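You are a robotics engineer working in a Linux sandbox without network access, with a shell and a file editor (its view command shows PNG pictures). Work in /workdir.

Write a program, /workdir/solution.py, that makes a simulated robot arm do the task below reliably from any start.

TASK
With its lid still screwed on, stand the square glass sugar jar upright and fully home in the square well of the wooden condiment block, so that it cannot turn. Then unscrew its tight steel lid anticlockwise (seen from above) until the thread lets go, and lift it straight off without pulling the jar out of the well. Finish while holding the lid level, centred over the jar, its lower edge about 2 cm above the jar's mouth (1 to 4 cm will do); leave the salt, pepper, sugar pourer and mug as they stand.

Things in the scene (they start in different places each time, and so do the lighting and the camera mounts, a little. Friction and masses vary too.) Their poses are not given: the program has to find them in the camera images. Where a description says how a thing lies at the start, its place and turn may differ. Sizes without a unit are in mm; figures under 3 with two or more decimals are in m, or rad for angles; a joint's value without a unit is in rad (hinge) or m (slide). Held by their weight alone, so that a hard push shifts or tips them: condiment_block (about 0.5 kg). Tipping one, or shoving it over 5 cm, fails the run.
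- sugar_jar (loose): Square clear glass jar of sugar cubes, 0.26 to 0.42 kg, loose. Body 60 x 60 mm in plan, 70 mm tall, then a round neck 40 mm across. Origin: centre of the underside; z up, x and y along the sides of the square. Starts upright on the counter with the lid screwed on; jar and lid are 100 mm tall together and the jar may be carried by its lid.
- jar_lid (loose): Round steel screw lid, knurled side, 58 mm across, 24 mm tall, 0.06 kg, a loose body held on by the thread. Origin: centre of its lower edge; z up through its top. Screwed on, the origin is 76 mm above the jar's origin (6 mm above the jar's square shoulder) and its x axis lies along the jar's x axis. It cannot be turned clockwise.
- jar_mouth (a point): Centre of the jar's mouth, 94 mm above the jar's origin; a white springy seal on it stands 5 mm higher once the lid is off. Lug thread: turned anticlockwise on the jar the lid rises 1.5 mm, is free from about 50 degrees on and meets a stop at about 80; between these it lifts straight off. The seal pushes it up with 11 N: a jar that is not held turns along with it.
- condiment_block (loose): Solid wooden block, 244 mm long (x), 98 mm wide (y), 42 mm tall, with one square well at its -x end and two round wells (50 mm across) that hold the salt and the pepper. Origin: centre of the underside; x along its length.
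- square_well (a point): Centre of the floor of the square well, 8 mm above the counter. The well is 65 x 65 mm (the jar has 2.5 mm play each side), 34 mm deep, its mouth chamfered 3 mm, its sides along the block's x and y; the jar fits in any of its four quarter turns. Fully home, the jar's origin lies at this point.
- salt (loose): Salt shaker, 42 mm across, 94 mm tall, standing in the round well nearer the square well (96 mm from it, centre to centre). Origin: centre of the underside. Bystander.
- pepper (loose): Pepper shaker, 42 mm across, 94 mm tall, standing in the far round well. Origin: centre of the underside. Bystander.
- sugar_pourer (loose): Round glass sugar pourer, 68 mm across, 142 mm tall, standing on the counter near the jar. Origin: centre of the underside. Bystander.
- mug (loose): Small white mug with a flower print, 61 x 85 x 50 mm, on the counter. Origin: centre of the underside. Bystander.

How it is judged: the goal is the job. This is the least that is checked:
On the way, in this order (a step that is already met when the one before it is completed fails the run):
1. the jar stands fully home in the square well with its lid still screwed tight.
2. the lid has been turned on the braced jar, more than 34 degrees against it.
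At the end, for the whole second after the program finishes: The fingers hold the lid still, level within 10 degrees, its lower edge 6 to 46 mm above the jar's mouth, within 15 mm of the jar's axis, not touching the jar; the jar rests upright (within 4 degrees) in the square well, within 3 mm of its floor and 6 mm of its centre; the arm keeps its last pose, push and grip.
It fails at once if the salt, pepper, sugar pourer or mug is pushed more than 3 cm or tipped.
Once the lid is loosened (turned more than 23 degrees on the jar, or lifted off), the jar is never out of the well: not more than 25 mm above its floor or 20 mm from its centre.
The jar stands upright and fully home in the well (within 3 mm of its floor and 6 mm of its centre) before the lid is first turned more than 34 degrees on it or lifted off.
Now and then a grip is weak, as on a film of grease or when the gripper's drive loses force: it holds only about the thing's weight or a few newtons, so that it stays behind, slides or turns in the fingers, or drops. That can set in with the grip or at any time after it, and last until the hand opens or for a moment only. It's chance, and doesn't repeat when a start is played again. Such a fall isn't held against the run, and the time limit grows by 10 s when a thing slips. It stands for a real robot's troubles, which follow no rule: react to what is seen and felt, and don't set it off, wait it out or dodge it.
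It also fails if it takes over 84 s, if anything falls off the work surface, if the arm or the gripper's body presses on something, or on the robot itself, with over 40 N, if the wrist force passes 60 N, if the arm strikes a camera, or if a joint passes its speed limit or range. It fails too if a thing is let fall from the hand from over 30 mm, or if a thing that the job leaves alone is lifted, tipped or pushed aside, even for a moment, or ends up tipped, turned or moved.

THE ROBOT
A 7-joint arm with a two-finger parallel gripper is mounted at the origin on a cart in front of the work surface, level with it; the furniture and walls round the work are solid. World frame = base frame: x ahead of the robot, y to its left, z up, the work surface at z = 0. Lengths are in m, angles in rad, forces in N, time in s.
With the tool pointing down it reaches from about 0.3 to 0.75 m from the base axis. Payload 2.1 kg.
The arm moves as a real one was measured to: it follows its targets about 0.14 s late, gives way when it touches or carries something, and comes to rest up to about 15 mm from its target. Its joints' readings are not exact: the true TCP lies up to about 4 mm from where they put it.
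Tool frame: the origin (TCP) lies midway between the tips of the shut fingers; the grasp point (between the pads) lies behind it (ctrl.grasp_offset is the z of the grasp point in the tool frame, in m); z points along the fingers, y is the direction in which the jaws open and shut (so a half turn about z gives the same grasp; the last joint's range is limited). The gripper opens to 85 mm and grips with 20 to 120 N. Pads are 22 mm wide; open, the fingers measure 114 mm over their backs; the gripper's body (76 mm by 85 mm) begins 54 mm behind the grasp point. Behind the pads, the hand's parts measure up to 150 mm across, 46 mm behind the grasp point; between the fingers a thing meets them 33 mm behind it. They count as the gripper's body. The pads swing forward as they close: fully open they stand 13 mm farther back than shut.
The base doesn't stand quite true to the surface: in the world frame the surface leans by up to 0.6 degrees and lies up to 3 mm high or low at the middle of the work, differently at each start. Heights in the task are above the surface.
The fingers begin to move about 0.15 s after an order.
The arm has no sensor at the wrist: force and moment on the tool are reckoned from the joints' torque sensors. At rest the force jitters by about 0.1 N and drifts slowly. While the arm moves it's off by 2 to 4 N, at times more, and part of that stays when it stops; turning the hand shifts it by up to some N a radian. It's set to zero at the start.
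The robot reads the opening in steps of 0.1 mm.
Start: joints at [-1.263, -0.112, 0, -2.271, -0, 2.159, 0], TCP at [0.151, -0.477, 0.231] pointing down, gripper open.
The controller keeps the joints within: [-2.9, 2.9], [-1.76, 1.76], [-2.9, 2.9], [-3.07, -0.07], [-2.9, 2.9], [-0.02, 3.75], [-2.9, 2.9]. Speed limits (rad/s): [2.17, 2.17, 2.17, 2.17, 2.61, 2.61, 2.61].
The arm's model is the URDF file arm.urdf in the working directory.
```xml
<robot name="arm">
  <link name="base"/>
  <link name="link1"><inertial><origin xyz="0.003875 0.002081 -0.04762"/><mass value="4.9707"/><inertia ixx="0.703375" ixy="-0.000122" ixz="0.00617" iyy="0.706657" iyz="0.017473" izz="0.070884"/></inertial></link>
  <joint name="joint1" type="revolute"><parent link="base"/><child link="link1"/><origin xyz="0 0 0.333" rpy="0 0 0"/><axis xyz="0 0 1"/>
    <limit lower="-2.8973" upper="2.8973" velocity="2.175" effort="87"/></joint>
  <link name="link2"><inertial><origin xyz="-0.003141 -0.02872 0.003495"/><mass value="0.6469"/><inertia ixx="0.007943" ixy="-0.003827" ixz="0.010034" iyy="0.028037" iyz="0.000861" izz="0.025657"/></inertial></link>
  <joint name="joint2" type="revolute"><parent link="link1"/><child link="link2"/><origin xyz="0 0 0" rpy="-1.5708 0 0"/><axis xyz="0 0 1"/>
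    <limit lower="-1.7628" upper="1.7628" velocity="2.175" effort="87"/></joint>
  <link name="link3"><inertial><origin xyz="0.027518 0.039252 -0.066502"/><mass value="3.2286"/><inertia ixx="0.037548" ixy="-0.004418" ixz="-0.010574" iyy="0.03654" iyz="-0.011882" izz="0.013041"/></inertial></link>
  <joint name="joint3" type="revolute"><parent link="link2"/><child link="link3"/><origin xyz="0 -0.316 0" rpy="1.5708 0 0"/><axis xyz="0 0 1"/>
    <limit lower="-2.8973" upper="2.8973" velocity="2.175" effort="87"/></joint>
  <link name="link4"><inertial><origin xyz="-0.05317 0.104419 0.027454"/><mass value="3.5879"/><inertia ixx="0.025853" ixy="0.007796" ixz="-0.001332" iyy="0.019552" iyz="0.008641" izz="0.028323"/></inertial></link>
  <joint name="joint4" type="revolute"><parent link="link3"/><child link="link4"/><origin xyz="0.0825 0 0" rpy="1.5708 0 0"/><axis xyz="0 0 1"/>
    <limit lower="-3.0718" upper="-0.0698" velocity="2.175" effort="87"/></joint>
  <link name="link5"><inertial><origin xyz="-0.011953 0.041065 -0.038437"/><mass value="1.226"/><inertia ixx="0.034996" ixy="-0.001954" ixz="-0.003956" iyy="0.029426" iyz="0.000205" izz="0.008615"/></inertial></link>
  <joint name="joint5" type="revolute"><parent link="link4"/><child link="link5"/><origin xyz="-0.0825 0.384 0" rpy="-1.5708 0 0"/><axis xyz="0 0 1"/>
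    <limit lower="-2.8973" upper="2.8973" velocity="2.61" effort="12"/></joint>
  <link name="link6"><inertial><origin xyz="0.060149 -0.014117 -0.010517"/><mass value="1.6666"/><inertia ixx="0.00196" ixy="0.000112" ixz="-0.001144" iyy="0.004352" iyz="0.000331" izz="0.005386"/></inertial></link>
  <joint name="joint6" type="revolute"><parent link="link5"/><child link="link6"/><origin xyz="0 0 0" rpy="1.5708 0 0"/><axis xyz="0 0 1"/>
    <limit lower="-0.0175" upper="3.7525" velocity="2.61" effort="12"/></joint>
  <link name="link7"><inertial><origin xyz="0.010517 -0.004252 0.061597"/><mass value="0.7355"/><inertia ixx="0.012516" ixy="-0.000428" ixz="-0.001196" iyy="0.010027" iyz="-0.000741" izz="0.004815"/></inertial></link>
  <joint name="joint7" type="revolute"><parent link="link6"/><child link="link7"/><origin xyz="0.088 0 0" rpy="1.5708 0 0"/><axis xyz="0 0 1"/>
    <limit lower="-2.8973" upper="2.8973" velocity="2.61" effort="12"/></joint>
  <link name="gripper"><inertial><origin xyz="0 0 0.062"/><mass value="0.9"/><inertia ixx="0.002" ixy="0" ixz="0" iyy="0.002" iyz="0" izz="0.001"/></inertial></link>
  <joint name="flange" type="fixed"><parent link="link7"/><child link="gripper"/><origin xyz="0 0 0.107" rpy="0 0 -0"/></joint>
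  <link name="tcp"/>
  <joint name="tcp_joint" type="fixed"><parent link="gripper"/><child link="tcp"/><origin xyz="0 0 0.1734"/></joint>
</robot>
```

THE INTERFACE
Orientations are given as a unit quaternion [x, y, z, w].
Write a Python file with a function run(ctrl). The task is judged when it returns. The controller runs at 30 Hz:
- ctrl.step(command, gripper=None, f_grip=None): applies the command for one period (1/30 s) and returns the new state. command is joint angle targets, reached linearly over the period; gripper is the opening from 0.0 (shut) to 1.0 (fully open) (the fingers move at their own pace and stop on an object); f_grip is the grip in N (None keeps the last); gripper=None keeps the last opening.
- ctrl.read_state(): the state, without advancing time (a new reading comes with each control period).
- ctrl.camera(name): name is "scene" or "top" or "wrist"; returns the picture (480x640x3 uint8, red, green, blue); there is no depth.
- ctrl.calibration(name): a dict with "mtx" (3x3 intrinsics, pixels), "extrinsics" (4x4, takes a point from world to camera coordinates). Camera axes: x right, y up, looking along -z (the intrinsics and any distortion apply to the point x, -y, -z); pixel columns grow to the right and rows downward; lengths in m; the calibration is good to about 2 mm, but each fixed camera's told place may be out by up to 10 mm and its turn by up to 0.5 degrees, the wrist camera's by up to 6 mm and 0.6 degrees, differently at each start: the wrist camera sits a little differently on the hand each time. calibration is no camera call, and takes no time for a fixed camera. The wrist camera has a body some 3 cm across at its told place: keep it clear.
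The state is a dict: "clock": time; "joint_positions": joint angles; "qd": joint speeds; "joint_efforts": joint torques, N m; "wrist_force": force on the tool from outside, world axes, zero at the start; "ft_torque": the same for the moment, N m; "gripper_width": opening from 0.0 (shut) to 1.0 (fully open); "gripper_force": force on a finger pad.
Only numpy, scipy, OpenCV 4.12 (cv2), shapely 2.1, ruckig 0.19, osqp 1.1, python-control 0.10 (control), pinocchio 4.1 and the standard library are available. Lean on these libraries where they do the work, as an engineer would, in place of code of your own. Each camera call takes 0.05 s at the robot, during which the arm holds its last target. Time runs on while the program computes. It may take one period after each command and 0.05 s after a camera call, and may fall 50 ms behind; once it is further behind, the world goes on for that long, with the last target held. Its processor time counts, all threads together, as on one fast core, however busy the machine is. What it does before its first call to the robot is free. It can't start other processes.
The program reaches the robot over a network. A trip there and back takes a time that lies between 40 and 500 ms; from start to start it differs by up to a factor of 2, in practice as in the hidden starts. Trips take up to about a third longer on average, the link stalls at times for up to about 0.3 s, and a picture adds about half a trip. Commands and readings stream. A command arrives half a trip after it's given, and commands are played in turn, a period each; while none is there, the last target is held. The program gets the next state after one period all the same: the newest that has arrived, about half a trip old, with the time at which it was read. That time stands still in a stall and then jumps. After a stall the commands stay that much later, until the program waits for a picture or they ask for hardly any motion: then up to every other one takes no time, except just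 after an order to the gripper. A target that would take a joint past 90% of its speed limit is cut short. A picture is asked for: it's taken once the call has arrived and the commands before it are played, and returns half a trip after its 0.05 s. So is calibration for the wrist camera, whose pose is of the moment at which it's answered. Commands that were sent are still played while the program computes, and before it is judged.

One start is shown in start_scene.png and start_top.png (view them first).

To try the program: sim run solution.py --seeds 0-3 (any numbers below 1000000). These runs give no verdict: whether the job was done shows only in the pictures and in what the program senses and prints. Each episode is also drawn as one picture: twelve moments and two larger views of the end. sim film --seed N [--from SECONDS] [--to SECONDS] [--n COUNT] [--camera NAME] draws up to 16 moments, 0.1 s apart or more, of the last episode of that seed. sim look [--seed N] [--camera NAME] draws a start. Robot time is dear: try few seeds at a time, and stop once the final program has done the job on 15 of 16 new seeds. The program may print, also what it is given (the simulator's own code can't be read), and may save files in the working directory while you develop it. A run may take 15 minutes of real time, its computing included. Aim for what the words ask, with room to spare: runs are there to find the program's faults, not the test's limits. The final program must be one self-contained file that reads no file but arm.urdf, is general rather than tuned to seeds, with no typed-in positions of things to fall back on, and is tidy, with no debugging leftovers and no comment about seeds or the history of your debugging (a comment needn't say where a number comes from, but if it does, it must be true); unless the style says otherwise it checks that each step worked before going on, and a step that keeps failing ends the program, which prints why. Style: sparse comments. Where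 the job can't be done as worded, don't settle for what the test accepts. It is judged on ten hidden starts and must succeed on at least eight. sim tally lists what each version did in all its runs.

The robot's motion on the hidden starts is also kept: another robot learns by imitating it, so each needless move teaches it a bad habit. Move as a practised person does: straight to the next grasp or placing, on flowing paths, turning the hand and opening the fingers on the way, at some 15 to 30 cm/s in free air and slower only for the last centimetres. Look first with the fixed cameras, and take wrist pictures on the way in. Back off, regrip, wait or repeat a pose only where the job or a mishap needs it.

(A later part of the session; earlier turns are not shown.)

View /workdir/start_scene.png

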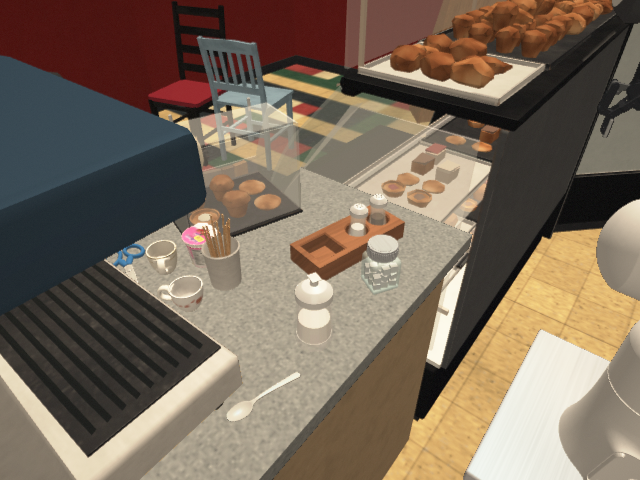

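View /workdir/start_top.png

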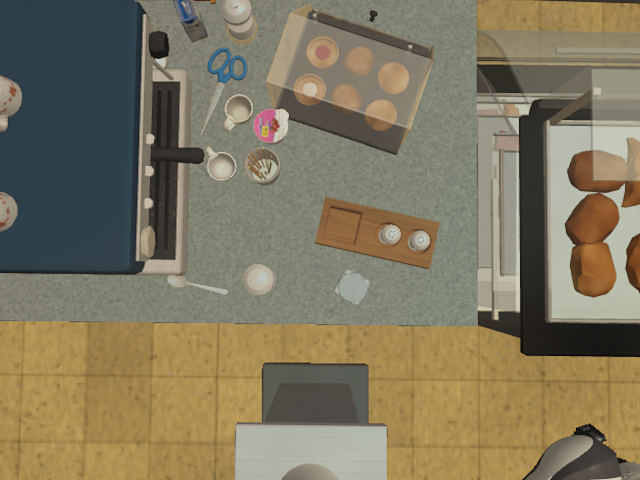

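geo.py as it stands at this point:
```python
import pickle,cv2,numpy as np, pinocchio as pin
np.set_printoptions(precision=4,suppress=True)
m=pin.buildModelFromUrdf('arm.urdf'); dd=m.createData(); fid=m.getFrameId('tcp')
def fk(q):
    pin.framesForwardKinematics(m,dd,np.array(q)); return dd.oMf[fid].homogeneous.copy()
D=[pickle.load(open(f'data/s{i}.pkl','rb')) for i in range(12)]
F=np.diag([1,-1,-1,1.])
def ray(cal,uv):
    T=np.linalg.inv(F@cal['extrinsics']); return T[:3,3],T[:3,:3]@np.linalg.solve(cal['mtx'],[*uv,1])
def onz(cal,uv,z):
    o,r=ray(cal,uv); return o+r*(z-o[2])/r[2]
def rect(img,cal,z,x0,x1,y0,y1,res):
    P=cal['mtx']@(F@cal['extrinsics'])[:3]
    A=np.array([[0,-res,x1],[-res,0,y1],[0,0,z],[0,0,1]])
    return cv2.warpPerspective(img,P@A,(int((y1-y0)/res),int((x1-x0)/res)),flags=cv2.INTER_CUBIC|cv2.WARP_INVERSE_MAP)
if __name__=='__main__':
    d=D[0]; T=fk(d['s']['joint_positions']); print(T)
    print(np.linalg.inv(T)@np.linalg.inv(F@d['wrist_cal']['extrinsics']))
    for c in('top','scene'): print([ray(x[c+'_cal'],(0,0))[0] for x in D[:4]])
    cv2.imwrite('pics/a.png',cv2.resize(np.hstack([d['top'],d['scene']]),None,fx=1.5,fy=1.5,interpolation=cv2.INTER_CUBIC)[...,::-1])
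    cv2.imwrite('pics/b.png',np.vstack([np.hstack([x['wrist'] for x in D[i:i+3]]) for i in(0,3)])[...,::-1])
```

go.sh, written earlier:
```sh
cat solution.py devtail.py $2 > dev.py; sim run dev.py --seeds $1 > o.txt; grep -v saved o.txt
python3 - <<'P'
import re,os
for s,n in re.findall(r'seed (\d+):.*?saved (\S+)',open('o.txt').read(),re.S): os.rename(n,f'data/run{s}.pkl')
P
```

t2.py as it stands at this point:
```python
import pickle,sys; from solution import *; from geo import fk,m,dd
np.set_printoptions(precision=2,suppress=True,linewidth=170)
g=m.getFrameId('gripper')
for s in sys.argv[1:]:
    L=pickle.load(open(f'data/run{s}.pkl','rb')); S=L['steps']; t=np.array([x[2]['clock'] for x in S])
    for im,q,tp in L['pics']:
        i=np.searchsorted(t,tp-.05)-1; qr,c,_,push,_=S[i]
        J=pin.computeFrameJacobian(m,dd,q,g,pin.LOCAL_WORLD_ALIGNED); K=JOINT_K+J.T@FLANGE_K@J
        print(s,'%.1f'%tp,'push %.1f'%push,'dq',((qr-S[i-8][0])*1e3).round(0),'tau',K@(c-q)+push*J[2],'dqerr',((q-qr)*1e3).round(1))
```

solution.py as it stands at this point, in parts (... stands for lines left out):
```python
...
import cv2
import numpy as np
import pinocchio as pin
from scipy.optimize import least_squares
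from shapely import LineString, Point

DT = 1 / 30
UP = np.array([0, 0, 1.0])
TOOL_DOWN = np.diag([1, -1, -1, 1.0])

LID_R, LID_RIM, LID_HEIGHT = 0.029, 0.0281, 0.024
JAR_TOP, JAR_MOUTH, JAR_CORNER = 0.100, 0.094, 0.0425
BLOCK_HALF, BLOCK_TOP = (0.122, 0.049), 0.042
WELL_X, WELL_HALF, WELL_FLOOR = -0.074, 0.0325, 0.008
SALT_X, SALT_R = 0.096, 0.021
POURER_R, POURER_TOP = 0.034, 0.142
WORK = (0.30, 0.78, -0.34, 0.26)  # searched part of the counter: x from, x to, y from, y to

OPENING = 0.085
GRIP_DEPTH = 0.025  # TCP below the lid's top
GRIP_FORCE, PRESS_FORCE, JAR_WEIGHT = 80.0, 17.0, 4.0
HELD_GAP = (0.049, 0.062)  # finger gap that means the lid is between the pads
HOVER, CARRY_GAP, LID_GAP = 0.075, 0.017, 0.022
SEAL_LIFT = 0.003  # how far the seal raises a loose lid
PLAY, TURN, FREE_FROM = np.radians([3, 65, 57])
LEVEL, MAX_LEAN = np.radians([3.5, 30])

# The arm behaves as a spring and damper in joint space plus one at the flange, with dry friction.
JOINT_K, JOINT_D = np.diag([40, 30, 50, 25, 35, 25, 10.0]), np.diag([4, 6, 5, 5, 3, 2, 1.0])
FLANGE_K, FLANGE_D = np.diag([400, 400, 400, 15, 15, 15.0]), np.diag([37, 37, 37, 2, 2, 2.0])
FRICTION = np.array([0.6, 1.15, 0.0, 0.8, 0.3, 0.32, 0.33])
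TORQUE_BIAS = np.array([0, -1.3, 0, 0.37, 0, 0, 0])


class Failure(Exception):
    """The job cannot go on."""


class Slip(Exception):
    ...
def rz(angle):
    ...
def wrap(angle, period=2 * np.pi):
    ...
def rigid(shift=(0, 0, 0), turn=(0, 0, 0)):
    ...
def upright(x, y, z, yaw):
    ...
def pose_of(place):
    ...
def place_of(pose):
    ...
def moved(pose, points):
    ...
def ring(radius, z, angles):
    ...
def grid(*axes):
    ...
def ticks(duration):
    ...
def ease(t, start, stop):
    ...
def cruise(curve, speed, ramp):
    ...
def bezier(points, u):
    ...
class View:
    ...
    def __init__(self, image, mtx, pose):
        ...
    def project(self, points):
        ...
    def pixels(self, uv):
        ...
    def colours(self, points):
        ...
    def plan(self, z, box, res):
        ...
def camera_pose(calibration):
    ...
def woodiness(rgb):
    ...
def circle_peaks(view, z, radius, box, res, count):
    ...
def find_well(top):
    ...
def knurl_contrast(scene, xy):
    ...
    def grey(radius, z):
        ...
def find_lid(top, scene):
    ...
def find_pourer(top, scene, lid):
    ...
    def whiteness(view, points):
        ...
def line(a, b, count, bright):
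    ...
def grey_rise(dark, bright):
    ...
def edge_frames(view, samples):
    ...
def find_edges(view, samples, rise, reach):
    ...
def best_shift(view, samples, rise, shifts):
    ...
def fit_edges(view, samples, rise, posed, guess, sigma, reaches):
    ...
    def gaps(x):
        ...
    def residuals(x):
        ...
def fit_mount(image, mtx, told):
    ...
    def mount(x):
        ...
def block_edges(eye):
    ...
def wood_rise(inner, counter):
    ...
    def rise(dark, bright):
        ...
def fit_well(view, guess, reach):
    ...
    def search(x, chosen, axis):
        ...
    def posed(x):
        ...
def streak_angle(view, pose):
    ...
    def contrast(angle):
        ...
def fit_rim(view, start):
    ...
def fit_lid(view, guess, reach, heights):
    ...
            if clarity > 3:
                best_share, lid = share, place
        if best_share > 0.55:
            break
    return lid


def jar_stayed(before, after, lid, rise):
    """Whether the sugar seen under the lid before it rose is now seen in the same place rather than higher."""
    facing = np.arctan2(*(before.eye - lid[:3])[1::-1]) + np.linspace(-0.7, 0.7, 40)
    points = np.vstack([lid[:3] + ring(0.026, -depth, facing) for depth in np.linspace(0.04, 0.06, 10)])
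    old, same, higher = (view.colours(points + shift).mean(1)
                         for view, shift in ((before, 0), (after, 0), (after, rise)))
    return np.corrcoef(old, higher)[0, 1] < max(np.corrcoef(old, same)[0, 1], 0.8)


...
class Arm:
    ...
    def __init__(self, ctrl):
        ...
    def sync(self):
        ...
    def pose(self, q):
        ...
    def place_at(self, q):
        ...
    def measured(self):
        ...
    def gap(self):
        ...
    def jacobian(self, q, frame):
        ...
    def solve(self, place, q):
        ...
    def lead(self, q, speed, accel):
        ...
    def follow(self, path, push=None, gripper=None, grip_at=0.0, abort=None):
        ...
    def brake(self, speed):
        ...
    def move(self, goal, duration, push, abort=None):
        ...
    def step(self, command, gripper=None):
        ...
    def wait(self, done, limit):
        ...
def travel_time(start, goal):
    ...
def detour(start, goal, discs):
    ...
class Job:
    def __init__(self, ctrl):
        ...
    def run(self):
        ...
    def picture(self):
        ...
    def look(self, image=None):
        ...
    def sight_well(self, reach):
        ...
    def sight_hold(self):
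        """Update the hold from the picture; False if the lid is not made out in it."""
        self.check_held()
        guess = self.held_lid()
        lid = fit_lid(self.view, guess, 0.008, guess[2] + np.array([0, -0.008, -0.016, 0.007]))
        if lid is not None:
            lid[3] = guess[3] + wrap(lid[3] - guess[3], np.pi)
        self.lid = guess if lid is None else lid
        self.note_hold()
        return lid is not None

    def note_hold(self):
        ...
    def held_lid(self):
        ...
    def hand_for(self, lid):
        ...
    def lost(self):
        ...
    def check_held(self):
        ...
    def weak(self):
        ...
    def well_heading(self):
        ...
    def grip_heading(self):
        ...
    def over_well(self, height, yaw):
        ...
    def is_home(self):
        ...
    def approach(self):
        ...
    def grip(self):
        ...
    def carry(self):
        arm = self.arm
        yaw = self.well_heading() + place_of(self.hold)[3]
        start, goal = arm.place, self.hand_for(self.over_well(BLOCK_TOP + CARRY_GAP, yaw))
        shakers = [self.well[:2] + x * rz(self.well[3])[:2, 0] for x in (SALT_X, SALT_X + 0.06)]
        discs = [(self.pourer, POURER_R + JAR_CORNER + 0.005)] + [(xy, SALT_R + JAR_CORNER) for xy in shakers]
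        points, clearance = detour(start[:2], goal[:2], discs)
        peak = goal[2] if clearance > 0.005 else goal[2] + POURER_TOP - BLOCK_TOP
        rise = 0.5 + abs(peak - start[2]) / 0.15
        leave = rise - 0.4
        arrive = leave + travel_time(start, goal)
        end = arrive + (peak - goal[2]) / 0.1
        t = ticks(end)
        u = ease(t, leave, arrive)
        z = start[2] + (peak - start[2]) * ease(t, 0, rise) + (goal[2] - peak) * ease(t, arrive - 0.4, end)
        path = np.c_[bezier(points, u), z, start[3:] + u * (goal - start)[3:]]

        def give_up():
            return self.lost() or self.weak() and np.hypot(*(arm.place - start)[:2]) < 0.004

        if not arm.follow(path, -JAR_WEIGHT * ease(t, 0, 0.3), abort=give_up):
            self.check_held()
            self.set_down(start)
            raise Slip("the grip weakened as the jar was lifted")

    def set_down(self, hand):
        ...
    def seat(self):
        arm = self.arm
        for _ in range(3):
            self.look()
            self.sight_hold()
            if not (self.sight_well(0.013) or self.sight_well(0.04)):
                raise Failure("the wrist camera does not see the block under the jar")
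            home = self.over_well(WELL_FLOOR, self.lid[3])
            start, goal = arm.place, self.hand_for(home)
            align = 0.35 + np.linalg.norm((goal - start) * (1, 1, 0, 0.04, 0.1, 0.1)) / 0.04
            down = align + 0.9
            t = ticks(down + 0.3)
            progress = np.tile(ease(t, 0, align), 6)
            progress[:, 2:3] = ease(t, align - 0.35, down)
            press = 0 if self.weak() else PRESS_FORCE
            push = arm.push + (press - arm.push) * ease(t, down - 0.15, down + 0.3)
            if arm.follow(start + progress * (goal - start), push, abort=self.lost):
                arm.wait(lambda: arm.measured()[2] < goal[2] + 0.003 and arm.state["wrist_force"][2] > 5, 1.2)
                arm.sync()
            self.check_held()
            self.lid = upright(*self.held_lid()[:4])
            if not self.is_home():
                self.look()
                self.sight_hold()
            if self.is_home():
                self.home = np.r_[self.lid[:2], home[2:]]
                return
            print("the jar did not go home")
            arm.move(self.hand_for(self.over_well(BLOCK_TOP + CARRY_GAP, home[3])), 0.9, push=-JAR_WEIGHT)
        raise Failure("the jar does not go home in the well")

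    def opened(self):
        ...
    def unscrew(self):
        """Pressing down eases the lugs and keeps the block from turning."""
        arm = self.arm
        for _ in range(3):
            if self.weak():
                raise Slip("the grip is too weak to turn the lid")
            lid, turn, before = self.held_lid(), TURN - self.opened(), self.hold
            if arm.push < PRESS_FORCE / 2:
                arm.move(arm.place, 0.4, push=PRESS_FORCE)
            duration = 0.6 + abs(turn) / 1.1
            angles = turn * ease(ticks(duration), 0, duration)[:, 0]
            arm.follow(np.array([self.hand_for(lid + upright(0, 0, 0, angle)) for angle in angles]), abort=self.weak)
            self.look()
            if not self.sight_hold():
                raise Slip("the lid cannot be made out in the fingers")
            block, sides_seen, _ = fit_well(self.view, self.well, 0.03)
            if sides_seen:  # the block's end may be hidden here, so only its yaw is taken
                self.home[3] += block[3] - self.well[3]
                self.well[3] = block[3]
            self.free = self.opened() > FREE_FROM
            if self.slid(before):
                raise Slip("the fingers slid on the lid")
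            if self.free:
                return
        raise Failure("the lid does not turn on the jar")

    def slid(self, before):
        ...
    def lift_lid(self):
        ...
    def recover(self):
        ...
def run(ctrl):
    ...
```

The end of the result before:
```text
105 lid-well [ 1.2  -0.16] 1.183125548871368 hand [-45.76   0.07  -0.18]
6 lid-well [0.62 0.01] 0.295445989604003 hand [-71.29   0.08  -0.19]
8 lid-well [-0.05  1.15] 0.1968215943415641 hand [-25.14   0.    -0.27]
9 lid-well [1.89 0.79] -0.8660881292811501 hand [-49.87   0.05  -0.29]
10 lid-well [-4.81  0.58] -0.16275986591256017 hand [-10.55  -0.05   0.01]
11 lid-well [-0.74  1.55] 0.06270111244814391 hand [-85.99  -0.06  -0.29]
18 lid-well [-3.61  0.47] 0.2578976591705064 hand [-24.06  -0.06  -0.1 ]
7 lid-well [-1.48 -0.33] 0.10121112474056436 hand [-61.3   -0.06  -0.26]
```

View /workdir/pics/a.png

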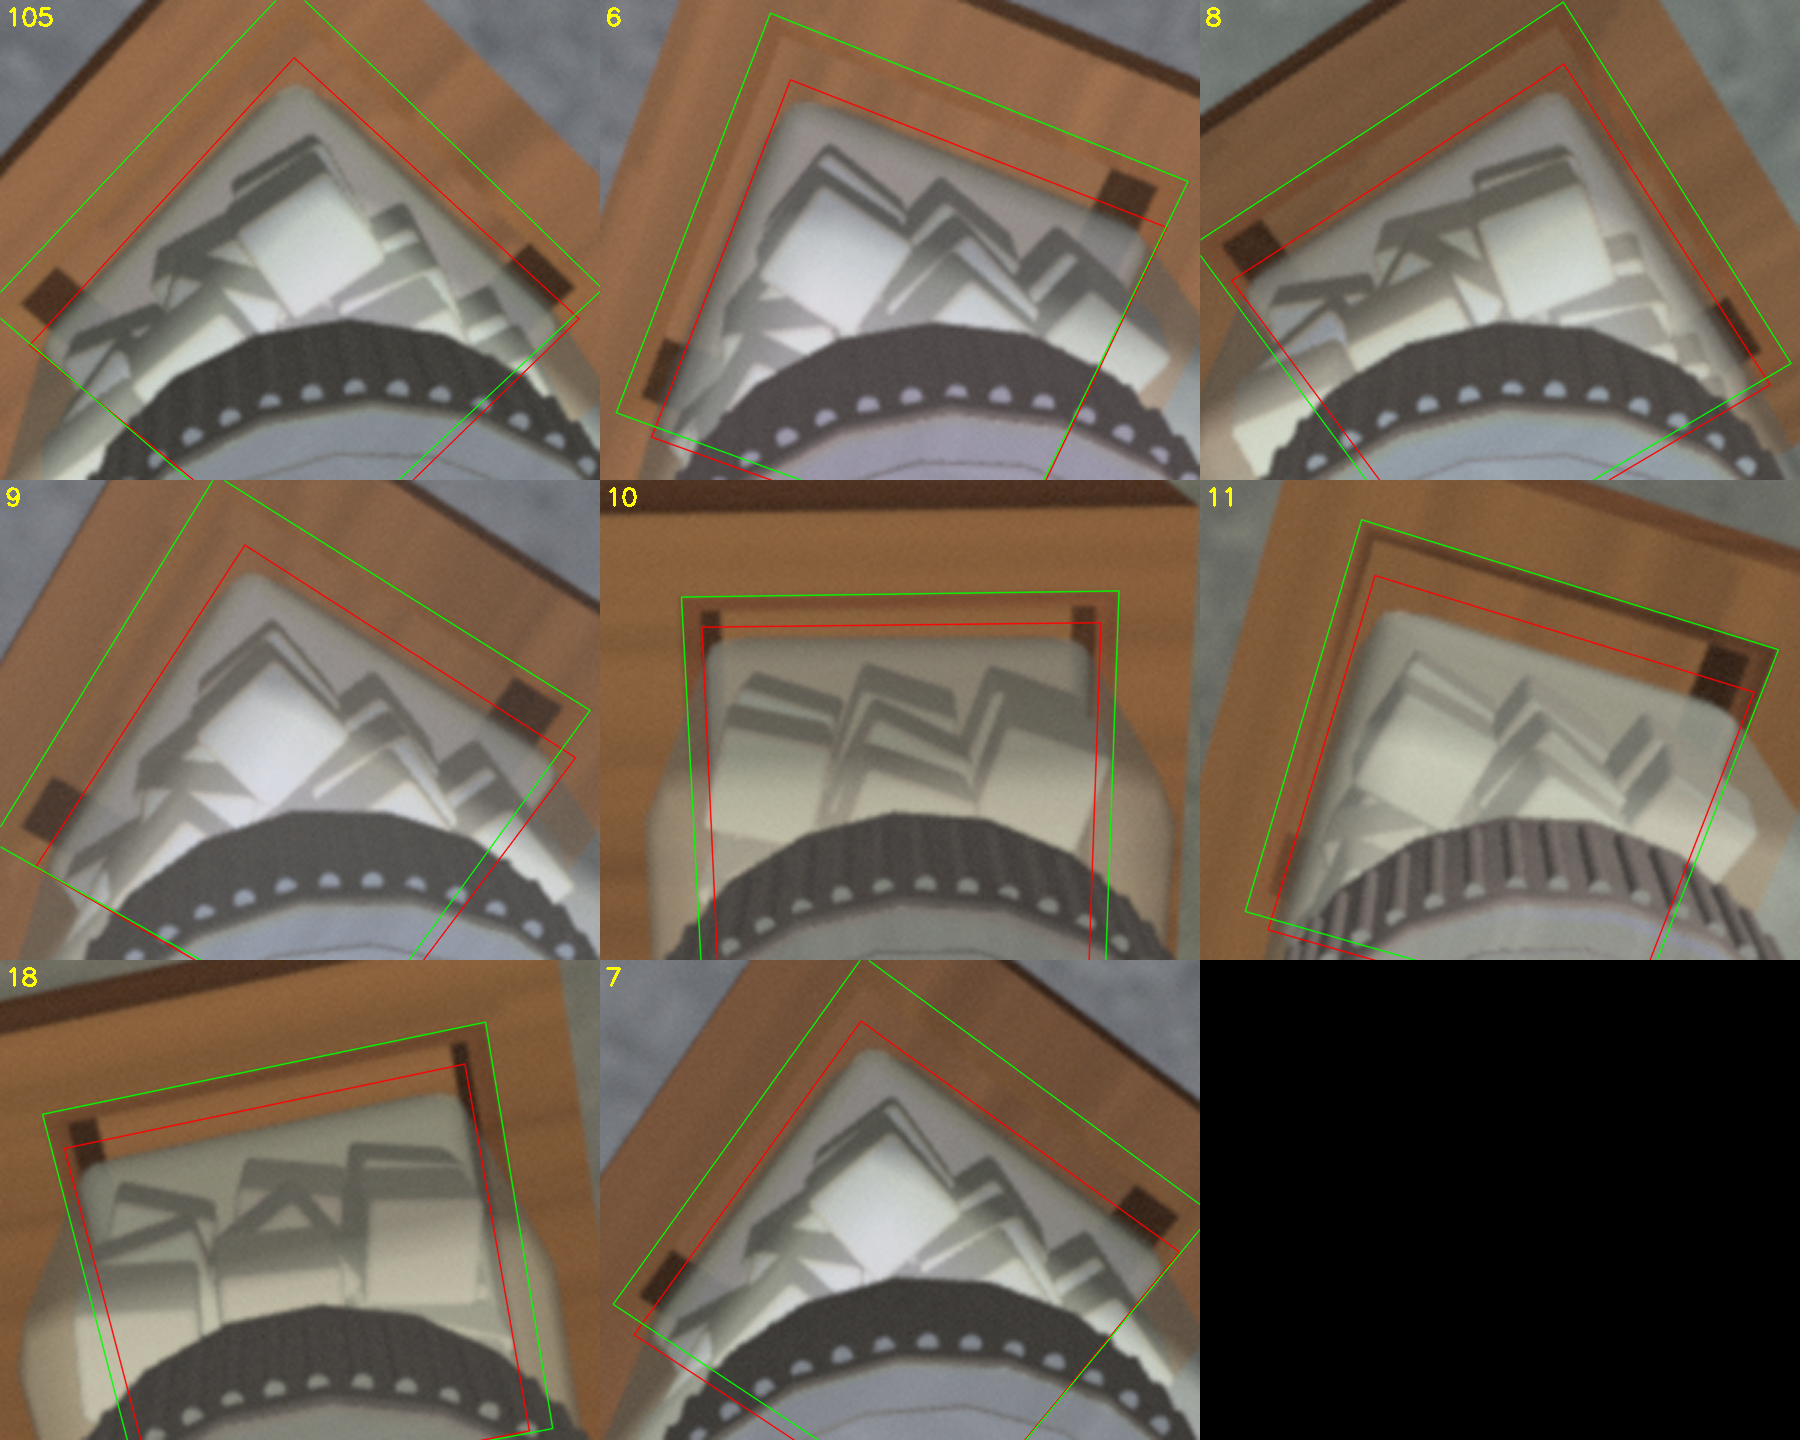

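```bash
cd /workdir; cat > t6.py <<'E'
import pickle,sys; from solution import *; from geo import fk
np.set_printoptions(precision=2,suppress=True,linewidth=170)
L=pickle.load(open('data/run105.pkl','rb'))
for q,c,s,p,pl in L['steps'][::2]:
    if 9.3<s['clock']<11.6:
        h=place_of(fk(s['joint_positions'])@TOOL_DOWN); print('%.2f'%s['clock'],pl[:3]*1e3,h[:3]*1e3,np.degrees(h[3:]),s['wrist_force'],s['ft_torque'])
E
python3 t6.py; sim film --seed 105 --from 10.0 --to 11.3 --n 6 --camera wrist
```

View /workdir/pics/part_3_105.png

```text
9.43 [631.62 -17.01 136.77] [631.63 -17.01 136.77] [-45.76   0.07  -0.18] [-1.4  -0.23 -2.85] [-0.26 -0.17 -0.27]
9.50 [631.49 -16.99 136.71] [631.63 -17.   136.76] [-45.76   0.07  -0.18] [-1.24 -0.04 -3.01] [-0.27 -0.17 -0.26]
9.57 [631.19 -16.94 136.3 ] [631.62 -17.01 136.77] [-45.76   0.07  -0.18] [-1.15 -0.06 -2.94] [-0.27 -0.16 -0.25]
9.71 [630.81 -16.89 135.3 ] [631.62 -17.01 136.76] [-45.76   0.07  -0.18] [-1.28 -0.16 -2.93] [-0.27 -0.16 -0.24]
9.76 [630.54 -16.84 133.55] [631.62 -17.02 136.76] [-45.76   0.07  -0.18] [-1.14 -0.26 -2.96] [-0.27 -0.16 -0.24]
9.82 [630.45 -16.83 131.03] [631.63 -17.01 136.77] [-45.76   0.07  -0.18] [-1.17 -0.09 -3.02] [-0.28 -0.16 -0.23]
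9.84 [630.45 -16.83 127.75] [631.63 -17.02 136.77] [-45.76   0.07  -0.18] [-1.21 -0.23 -2.82] [-0.28 -0.15 -0.24]
9.91 [630.45 -16.83 123.83] [631.63 -17.02 136.77] [-45.78   0.07  -0.18] [-1.15 -0.07 -2.98] [-0.26 -0.16 -0.25]
10.03 [630.45 -16.83 119.42] [630.88 -16.99 135.85] [-46.27   0.07  -0.11] [ 0.01  1.2  -3.58] [-0.25 -0.01  0.04]
10.09 [630.45 -16.83 114.7 ] [630.32 -16.98 134.73] [-46.57   0.07  -0.09] [-0.36  0.69 -3.35] [-0.19 -0.01 -0.05]
10.16 [630.45 -16.83 109.89] [629.88 -16.96 132.71] [-46.77   0.08  -0.07] [-0.42 -0.76 -2.99] [-0.12 -0.03 -0.14]
10.22 [630.45 -16.83 105.21] [629.68 -16.96 130.34] [-46.8    0.08  -0.06] [-0.58 -0.77 -2.7 ] [-0.23 -0.08 -0.14]
10.28 [630.45 -16.83 100.87] [629.6  -16.96 126.99] [-46.8    0.08  -0.05] [-0.98 -0.01 -2.15] [-0.39 -0.17 -0.23]
10.37 [630.45 -16.83  97.04] [629.87 -16.95 122.28] [-46.8    0.08  -0.1 ] [-0.88 -0.5   5.36] [-0.46 -0.08 -0.18]
10.43 [630.45 -16.83  93.88] [631.31 -17.01 121.65] [-46.81   0.07  -0.36] [-1.21 -0.12  4.06] [-0.36  0.46 -0.1 ]
10.43 [630.45 -16.83  91.48] [631.31 -17.01 121.65] [-46.81   0.07  -0.36] [-1.21 -0.12  4.06] [-0.36  0.46 -0.1 ]
10.57 [630.45 -16.83  89.86] [631.89 -17.04 121.37] [-46.81   0.07  -0.5 ] [-1.79 -0.09  5.5 ] [-0.32  0.35 -0.26]
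10.63 [630.45 -16.83  88.96] [632.57 -17.05 120.78] [-46.81   0.06  -0.67] [-1.32  0.45  5.51] [-0.06  0.3  -0.21]
10.70 [630.45 -16.83  88.63] [633.73 -17.08 119.82] [-46.81   0.06  -0.91] [-1.68  0.95  8.24] [ 0.01  0.14 -0.37]
10.75 [630.45 -16.83  88.6 ] [634.63 -17.11 119.35] [-46.81   0.05  -1.08] [-2.04 -0.34 10.38] [-0.33  0.52 -0.35]
10.82 [630.45 -16.83  88.6 ] [634.81 -17.1  119.18] [-46.81   0.05  -1.11] [-2.33 -0.17 10.35] [-0.28  0.69 -0.31]
10.88 [630.45 -16.83  88.6 ] [634.85 -17.12 119.09] [-46.81   0.05  -1.14] [-2.34  0.03 10.81] [-0.3  0.7 -0.3]
10.95 [630.45 -16.83  88.6 ] [634.96 -17.12 118.98] [-46.81   0.05  -1.18] [-2.5  -0.05 11.74] [-0.36  0.73 -0.32]
10.99 [630.45 -16.83  88.6 ] [635.03 -17.12 118.95] [-46.81   0.05  -1.21] [-2.4   0.15 11.89] [-0.38  0.76 -0.3 ]
11.06 [630.45 -16.83  88.6 ] [635.07 -17.11 118.87] [-46.81   0.05  -1.22] [-2.25 -0.37 12.28] [-0.4   0.78 -0.27]
11.12 [630.45 -16.83  88.6 ] [634.08 -17.08 115.9 ] [-46.81   0.05  -1.14] [-0.01 -0.52 -1.28] [ 0.07 -0.19 -0.18]
11.12 [630.45 -16.83  88.6 ] [634.08 -17.08 115.9 ] [-46.81   0.05  -1.14] [-0.01 -0.52 -1.28] [ 0.07 -0.19 -0.18]
11.12 [630.45 -16.83  88.6 ] [634.08 -17.08 115.9 ] [-46.81   0.05  -1.14] [-0.01 -0.52 -1.28] [ 0.07 -0.19 -0.18]
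11.12 [630.45 -16.83  88.6 ] [634.08 -17.08 115.9 ] [-46.81   0.05  -1.14] [-0.01 -0.52 -1.28] [ 0.07 -0.19 -0.18]
11.41 [630.45 -16.83  88.6 ] [629.63 -16.59  87.48] [-46.77   0.08  -0.19] [ 1.35  0.59 11.83] [-0.3  -0.8  -0.14]
11.47 [629.62 -16.59  86.82] [629.75 -16.6   86.95] [-46.77   0.08  -0.2 ] [-2.86  0.37 16.44] [-0.35  0.22 -0.18]
11.53 [629.62 -16.59  86.82] [629.75 -16.59  86.95] [-46.77   0.08  -0.2 ] [-2.71  0.16 17.  ] [-0.39  0.18 -0.19]
picture: /workdir/pics/part_3_105.png
```

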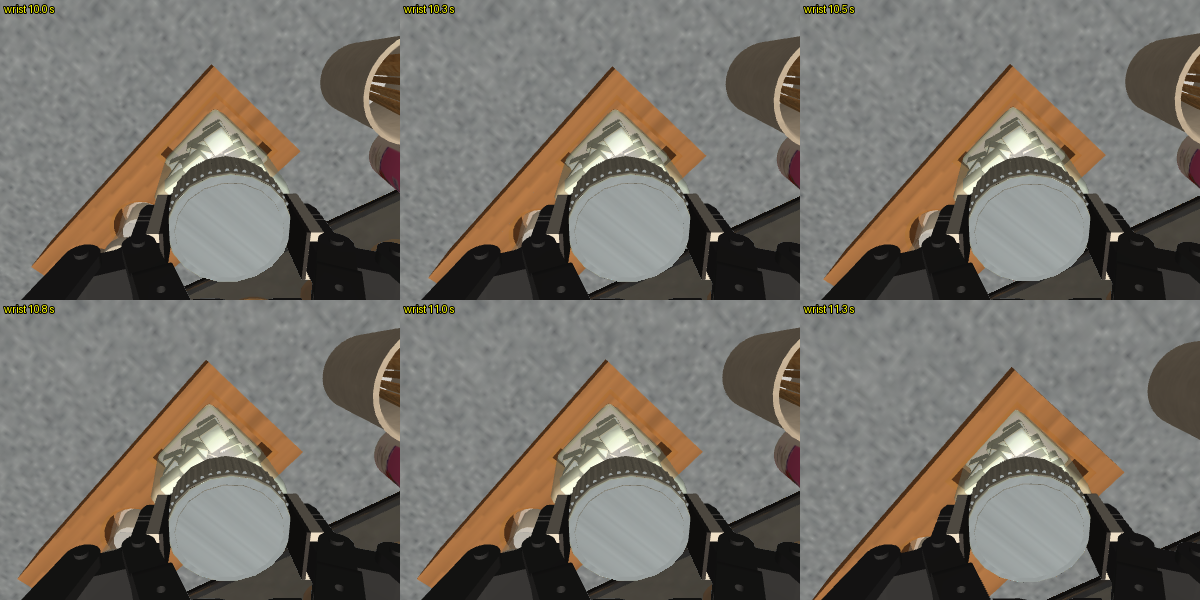

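```bash
cd /workdir; cat > t7.py <<'E'
import pickle,sys; from solution import *; from geo import fk
np.set_printoptions(precision=2,suppress=True,linewidth=170)
def edges(v,l,half):
    eye=moved(np.linalg.inv(pose_of(l)),v.eye); o=[]
    for i in range(4):
        R=rz(i*np.pi/2)
        if eye@R[:,0]>.04: o.append((i,line(R@[half,-.024,-.1],R@[half,.024,-.1],20,R[:,0])))
    return o
def measure(v,l,rise):
    r=[]
    for i,S in edges(v,l,.03):
        out=pose_of(l)[:3,:3]@rz(i*np.pi/2)[:,0]
        sh,_=best_shift(v,moved(pose_of(l),S),rise,np.arange(-.006,.004,.0003)[:,None]*out)
        P=moved(pose_of(l),S)+sh; uv,n,seen=find_edges(v,P,rise,1.5)
        g=((uv-v.project(P[:,0]))*n).sum(1)/((v.project(P[:,2])-v.project(P[:,0]))*n).sum(1)
        a,b=np.polyfit(np.linspace(-21,21,20)[seen],g[seen],1) if seen.sum()>5 else (np.nan,np.nan)
        r.append('[dir %4.0f off %.1f yaw %.1f n%d]'%(np.degrees(np.arctan2(out[1],out[0])),sh@out*1e3+b,-np.degrees(a),seen.sum()))
    return ' '.join(r)
for s in (1,2,3,5,105,6,7,8,9,10,11,18):
    L=pickle.load(open(f'data/run{s}.pkl','rb')); R=[]
    for k,rise in ((0,lambda d,b:grey_rise(b,d)),(1 if s==5 else len(L['pics'])-3,lambda d,b:(woodiness(b)-woodiness(d))/.04)):
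        im,q,t=L['pics'][k]; v=View(im,L['mtx'],fk(q)@L['mount']); l=[x for x in L['lids'] if x[0]==k][0][4]
        R.append(measure(v,l,rise).ljust(66))
    print('%3d'%s,*R)
E
python3 t7.py
```

```text
  1 [dir  176 off -2.4 yaw 0.2 n20]                                    [dir -166 off -1.0 yaw -0.3 n20]                                  
  2 [dir  100 off -1.9 yaw 0.3 n20] [dir -170 off -2.5 yaw 0.2 n20]    [dir  170 off -1.7 yaw -0.5 n20] [dir   80 off -1.6 yaw 0.2 n20]  
  3 [dir  129 off -3.1 yaw 0.3 n20]                                    [dir -177 off -2.6 yaw -2.5 n15]                                  
  5 [dir  118 off -1.7 yaw -0.2 n20]                                   [dir   83 off -0.8 yaw 0.1 n20]                                   
105 [dir   91 off -2.5 yaw -0.1 n20] [dir -179 off -1.6 yaw -0.3 n20]  [dir   91 off -1.2 yaw -0.3 n20] [dir -179 off -0.9 yaw -1.0 n20] 
  6 [dir  108 off -2.4 yaw -0.0 n20]                                   [dir   87 off -1.5 yaw -0.2 n20]                                  
  7 [dir   94 off -1.9 yaw 0.3 n20] [dir -176 off -2.6 yaw 0.3 n20]    [dir  172 off -1.1 yaw -1.3 n19] [dir   82 off -1.2 yaw -0.5 n20] 
  8 [dir  179 off -2.2 yaw -0.2 n20]                                   [dir -171 off -1.4 yaw -0.3 n20]                                  
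  9 [dir  113 off -2.6 yaw -0.0 n20]                                   [dir   97 off -1.7 yaw 0.3 n20] [dir -173 off -0.6 yaw -0.4 n20]  
 10 [dir  125 off -2.4 yaw -0.4 n20]                                   [dir  170 off -2.0 yaw -0.6 n20]                                  
 11 [dir   98 off -3.1 yaw -0.1 n20] [dir -172 off -3.0 yaw -0.2 n20]  [dir   77 off -3.5 yaw 0.0 n20]                                   
 18 [dir  137 off -3.2 yaw 0.1 n20]                                    [dir  168 off -3.2 yaw -0.1 n20]
```

```bash
cd /workdir; cat > ed.py <<'E'
s=open('solution.py').read()
def rep(a,b):
    global s
    assert s.count(a)==1,(s.count(a),a); s=s.replace(a,b)
def between(a,b,new):
    global s
    i=s.index(a); j=s.index(b,i) if b else len(s); s=s[:i]+new+s[j:]
rep("JAR_TOP, JAR_MOUTH, JAR_CORNER = 0.100, 0.094, 0.0425\n","JAR_TOP, JAR_MOUTH, JAR_CORNER = 0.100, 0.094, 0.0425\nJAR_BASE = 0.0285  # half the width of the rounded base as it shows in pictures\n")
rep("def jar_stayed(",'''def base_offset(view, lid):
    """How far the jar's base, seen against the block, lies beside where the lid's place puts it."""
    pose, offset = pose_of(lid), np.zeros(3)

    def rise(glass, wood):
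        return (woodiness(wood) - woodiness(glass)) / 0.04

    for quarter in range(4):
        side = pose @ rigid(turn=quarter * np.pi / 2 * UP)
        outward = side[:3, 0]
        if (view.eye - lid[:3]) @ outward > 0.04:
            edge = line((JAR_BASE, -0.022, -JAR_TOP), (JAR_BASE, 0.022, -JAR_TOP), 20, (1, 0, 0))
            shift, score = best_shift(view, moved(side, edge), rise, np.arange(-0.006, 0.006, 0.0002)[:, None] * outward)
            if score > 6:
                offset += shift
    return offset[:2]


def jar_stayed(''')
between("            start, goal = arm.place, self.hand_for(home)","            self.check_held()\n            self.lid = upright",'''            home[:2] -= base_offset(self.view, self.lid)
            start, goal = arm.place, self.hand_for(home)
            align = 0.35 + np.linalg.norm((goal - start) * (1, 1, 0, 0.04, 0.1, 0.1)) / 0.04
            down = align + 0.9
            t = ticks(down)
            progress = np.tile(ease(t, 0, align), 6)
            progress[:, 2:3] = ease(t, align - 0.35, down)
            push = arm.push + (SEAT_FORCE - arm.push) * ease(t, down - 0.3, down)
            if arm.follow(start + progress * (goal - start), push, abort=self.lost):
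                arm.wait(lambda: arm.measured()[2] < goal[2] + 0.003 and np.abs(arm.state["qd"]).max() < 0.02, 1.2)
                arm.sync()
''')
rep("GRIP_FORCE, PRESS_FORCE, JAR_WEIGHT = 80.0, 17.0, 4.0","GRIP_FORCE, SEAT_FORCE, PRESS_FORCE, JAR_WEIGHT = 80.0, 3.0, 17.0, 4.0")
between("            if arm.push < PRESS_FORCE / 2:","            self.look()\n            if not self.sight_hold",'''            end = 0.85 + abs(turn) / 1.1
            t = ticks(end)
            path = [self.hand_for(lid + upright(0, 0, 0, angle)) for angle in turn * ease(t[:, 0], 0.25, end)]
            arm.follow(np.array(path), arm.push + (PRESS_FORCE - arm.push) * ease(t, 0, 0.45), abort=self.weak)
''')
rep("[0.6, 1.15, 0.0, 0.8, 0.3, 0.32, 0.33]","[0.6, 1.2, 0.0, 0.8, 0.3, 0.35, 0.33]")
rep("[0, -1.3, 0, 0.37,","[0, -1.25, 0, 0.4,")
rep('''            shift, score = best_shift(view, moved(side, edge), rise, np.arange(-0.006, 0.006, 0.0002)[:, None] * outward)
''','''            shifts = np.arange(-0.006, 0.006, 0.0002)[:, None] * outward
            shift, score = best_shift(view, moved(side, edge), rise, shifts)
''')
open('solution.py','w').write(s)
E
python3 ed.py; cat > t8.py <<'E'
import pickle; import solution as S; from solution import *; from geo import fk
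b=S.best_shift
def bs(v,s,r,sh):
    o=b(v,s,r,sh); sc=np.array([b(v,s,r,x[None])[1] for x in sh]); w=np.nonzero(sc>.95*sc.max())[0]
    print('   peak %.1f score %.1f plateau %.1f..%.1f'%(-6+.2*sc.argmax(),o[1],-6+.2*w[0],-6+.2*w[-1]),end=''); return o
S.best_shift=bs
for s in (1,2,3,5,105,6,7,8,9,10,11,18):
    L=pickle.load(open(f'data/run{s}.pkl','rb')); k=1 if s==5 else len(L['pics'])-3
    im,q,t=L['pics'][k]; v=View(im,L['mtx'],fk(q)@L['mount']); l=[x for x in L['lids'] if x[0]==k][0][4]
    print('  ->',s,(base_offset(v,l)*1e3).round(1))
E
python3 t8.py
```

```text
   peak 0.4 score 16.0 plateau 0.2..0.8  -> 1 [-0.4 -0.1]
   peak -0.4 score 17.0 plateau -0.6..0.0   peak -0.2 score 17.5 plateau -0.4..0.0  -> 2 [ 0.4 -0.3]
   peak -1.2 score 15.0 plateau -1.4..-0.8  -> 3 [1.2 0.1]
   peak 0.8 score 15.1 plateau 0.4..1.0  -> 5 [0.1 0.8]
   peak 0.0 score 15.9 plateau -0.2..0.4   peak 0.6 score 16.4 plateau 0.2..0.8  -> 105 [-0.6 -0. ]
   peak 0.0 score 16.6 plateau -0.4..0.2  -> 6 [-0. -0.]
   peak 0.2 score 15.5 plateau 0.0..0.4   peak 0.2 score 15.8 plateau 0.0..0.4  -> 7 [-0.2  0.2]
   peak 0.2 score 15.8 plateau -0.2..0.4  -> 8 [-0.2 -0. ]
   peak -0.2 score 14.3 plateau -0.6..0.0   peak 0.6 score 14.0 plateau 0.4..1.0  -> 9 [-0.6 -0.3]
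   peak -0.6 score 17.2 plateau -0.8..-0.2  -> 10 [ 0.6 -0.1]
   peak -2.0 score 17.8 plateau -2.4..-1.6  -> 11 [-0.5 -1.9]
   peak -1.6 score 17.8 plateau -2.0..-1.2  -> 18 [ 1.6 -0.3]
```

```bash
cd /workdir; bash go.sh 105 | grep -v '^    grip  \|printed' | sed 's/   0.    0. \]/]/g; s/  */ /g'; bash go.sh 13-14 | grep -v '^    grip  \|printed' | sed 's/   0.    0. \]/]/g; s/  */ /g'; python3 show.py 105
```

View /workdir/pics/b.png

```text
seed 105: ran (17.59 s, 0.3 s of it while the program computed)
 peaks (forces smoothed over 0.04 s; joint_speed as a share of its limit): {'wrist_N': 18.18, 'joint_speed': 0.49}
 approach t=4.7 lid [447.8 -82.7 103.6 1.2] well [633. -17.7 0.2 -89.8] held None F [-1.3 -1. -1. ] open None
 seat t=11.4 lid [632.1 -17.9 111.1 0.5] well [631.6 -18. 2.8 -89.7] held [ 1.4 0. 22.6 47.2 -0.1 0. ] F [-0.6 -0.5 3.7] open -2.9
 unscrew t=14.2 lid [631.2 -17.1 109. 68.5] well [631.6 -18. 2.8 -89.7] held [ 1.4 0.1 22.5 47.3 -0.2 -0.2] F [-3. -2.3 16.4] open 65.2
 lift_lid t=16.1 lid [632.3 -17.1 150. 68.6] well [631.6 -18. 2.8 -89.7] held [ 1.5 0.2 22.2 47.4 -0.2 -0.3] F [-3.7 -2.7 -0.8] open 65.3
 done: the jar is home and its lid is held above the mouth
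 err [-0.5 -0.1 -0.2] [1.6 2.5 2.2] [-0.2 0.1 -0.6] [-0.1 0.2 0.3] [-1. 0.6 -2. ] [ 0.1 0.7 -0.7]
 fits M1.00 L1.00 c8 W0.40 11 L0.85 c9 W0.43 11 L0.94 c9 W0.45 11 L0.89 c9 same0.97/high-0.33
seed 105 drawn, picture: /workdir/pics/film_53_105.png
1 run
seed 13: ran (15.94 s, 0.25 s of it while the program computed)
 peaks (forces smoothed over 0.04 s; joint_speed as a share of its limit): {'wrist_N': 17.21, 'joint_speed': 0.51}
 approach t=4.1 lid [ 479. -131. 100.6 161.6 0. 0. ] well [612.6 -9.8 -2.7 -96.8] held None F [1.6 0.1 0.5] open None
 seat t=10.2 lid [612. -9.7 108.2 173.2] well [611.9 -9.5 -0.1 -96.8] held [ 1.8 0. 22.8 -154.4 -0.2 0.1] F [1. 0.1 5.6] open -3.0
 unscrew t=12.7 lid [ 610.9 -8.8 106.4 -118.5 0. 0. ] well [611.9 -9.5 -0.1 -96.8] held [ 1.8 0.1 22.9 -154.2 -0.1 -0.1] F [ 3.6 -0.4 16.6] open 65.3
 lift_lid t=14.5 lid [ 612.5 -8.7 146.7 -118.6 0. 0. ] well [611.9 -9.5 -0.1 -96.8] held [ 1.9 0.2 22.6 -154.3 -0.1 -0.1] F [ 4.2 -1.1 -1.8] open 65.2
 done: the jar is home and its lid is held above the mouth
 err [-0.3 0.5 -0.3] [1.7 2.7 2. ] [ 0.4 -0.1 1. ] [ 0.1 -0.3 0.4] [-1.1 0.9 -1.9] [ 0.5 0.9 -1. ]
 fits M1.00 L0.94 c10 W0.55 11 L0.80 c10 W0.48 11 L0.84 c10 W0.34 11 L0.83 c10 same0.91/high-0.58
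seed 14: ran (18.0 s, 0.21 s of it while the program computed)
 peaks (forces smoothed over 0.04 s; joint_speed as a share of its limit): {'wrist_N': 17.96, 'joint_speed': 0.51}
 approach t=5.5 lid [522.2 144.5 99.3 11.9] well [595.5 -20.3 -0.7 -79.4] held None F [-0.5 0.6 0.5] open None
 seat t=12.0 lid [597. -18.2 109. 10.6] well [598. -18.5 0.6 -79.6] held [ 0.7 -0.1 23.9 47.8 -0.1 0.3] F [-0.6 0.8 3.6] open -2.9
 unscrew t=14.6 lid [596.3 -17.4 106.5 78.6] well [598. -18.5 0.6 -79.6] held [ 1. 0.1 23.4 47.8 0.1 -0.1] F [ 1. 1.6 15.1] open 65.2
 lift_lid t=16.5 lid [596.9 -17.4 148.4 78.6] well [598. -18.5 0.6 -79.6] held [ 0.7 0.1 23.7 47.8 0. -0.1] F [ 1. 0. -1.8] open 65.1
 done: the jar is home and its lid is held above the mouth
 err [-0.1 0. -0.1] [0.9 2.3 1.8] [-0.1 1.6 1.7] [-0.1 -0.7 0.4] [-0.8 0.3 -2. ] [ 0.2 0.8 -0.5]
 fits M0.98 L1.00 c8 W0.18 01 L0.73 c9 W0.53 11 L0.77 c9 W0.42 11 L0.73 c9 same0.95/high-0.22
seed 13 drawn, picture: /workdir/pics/film_55_13.png
seed 14 drawn, picture: /workdir/pics/film_55_14.png
2 run
```

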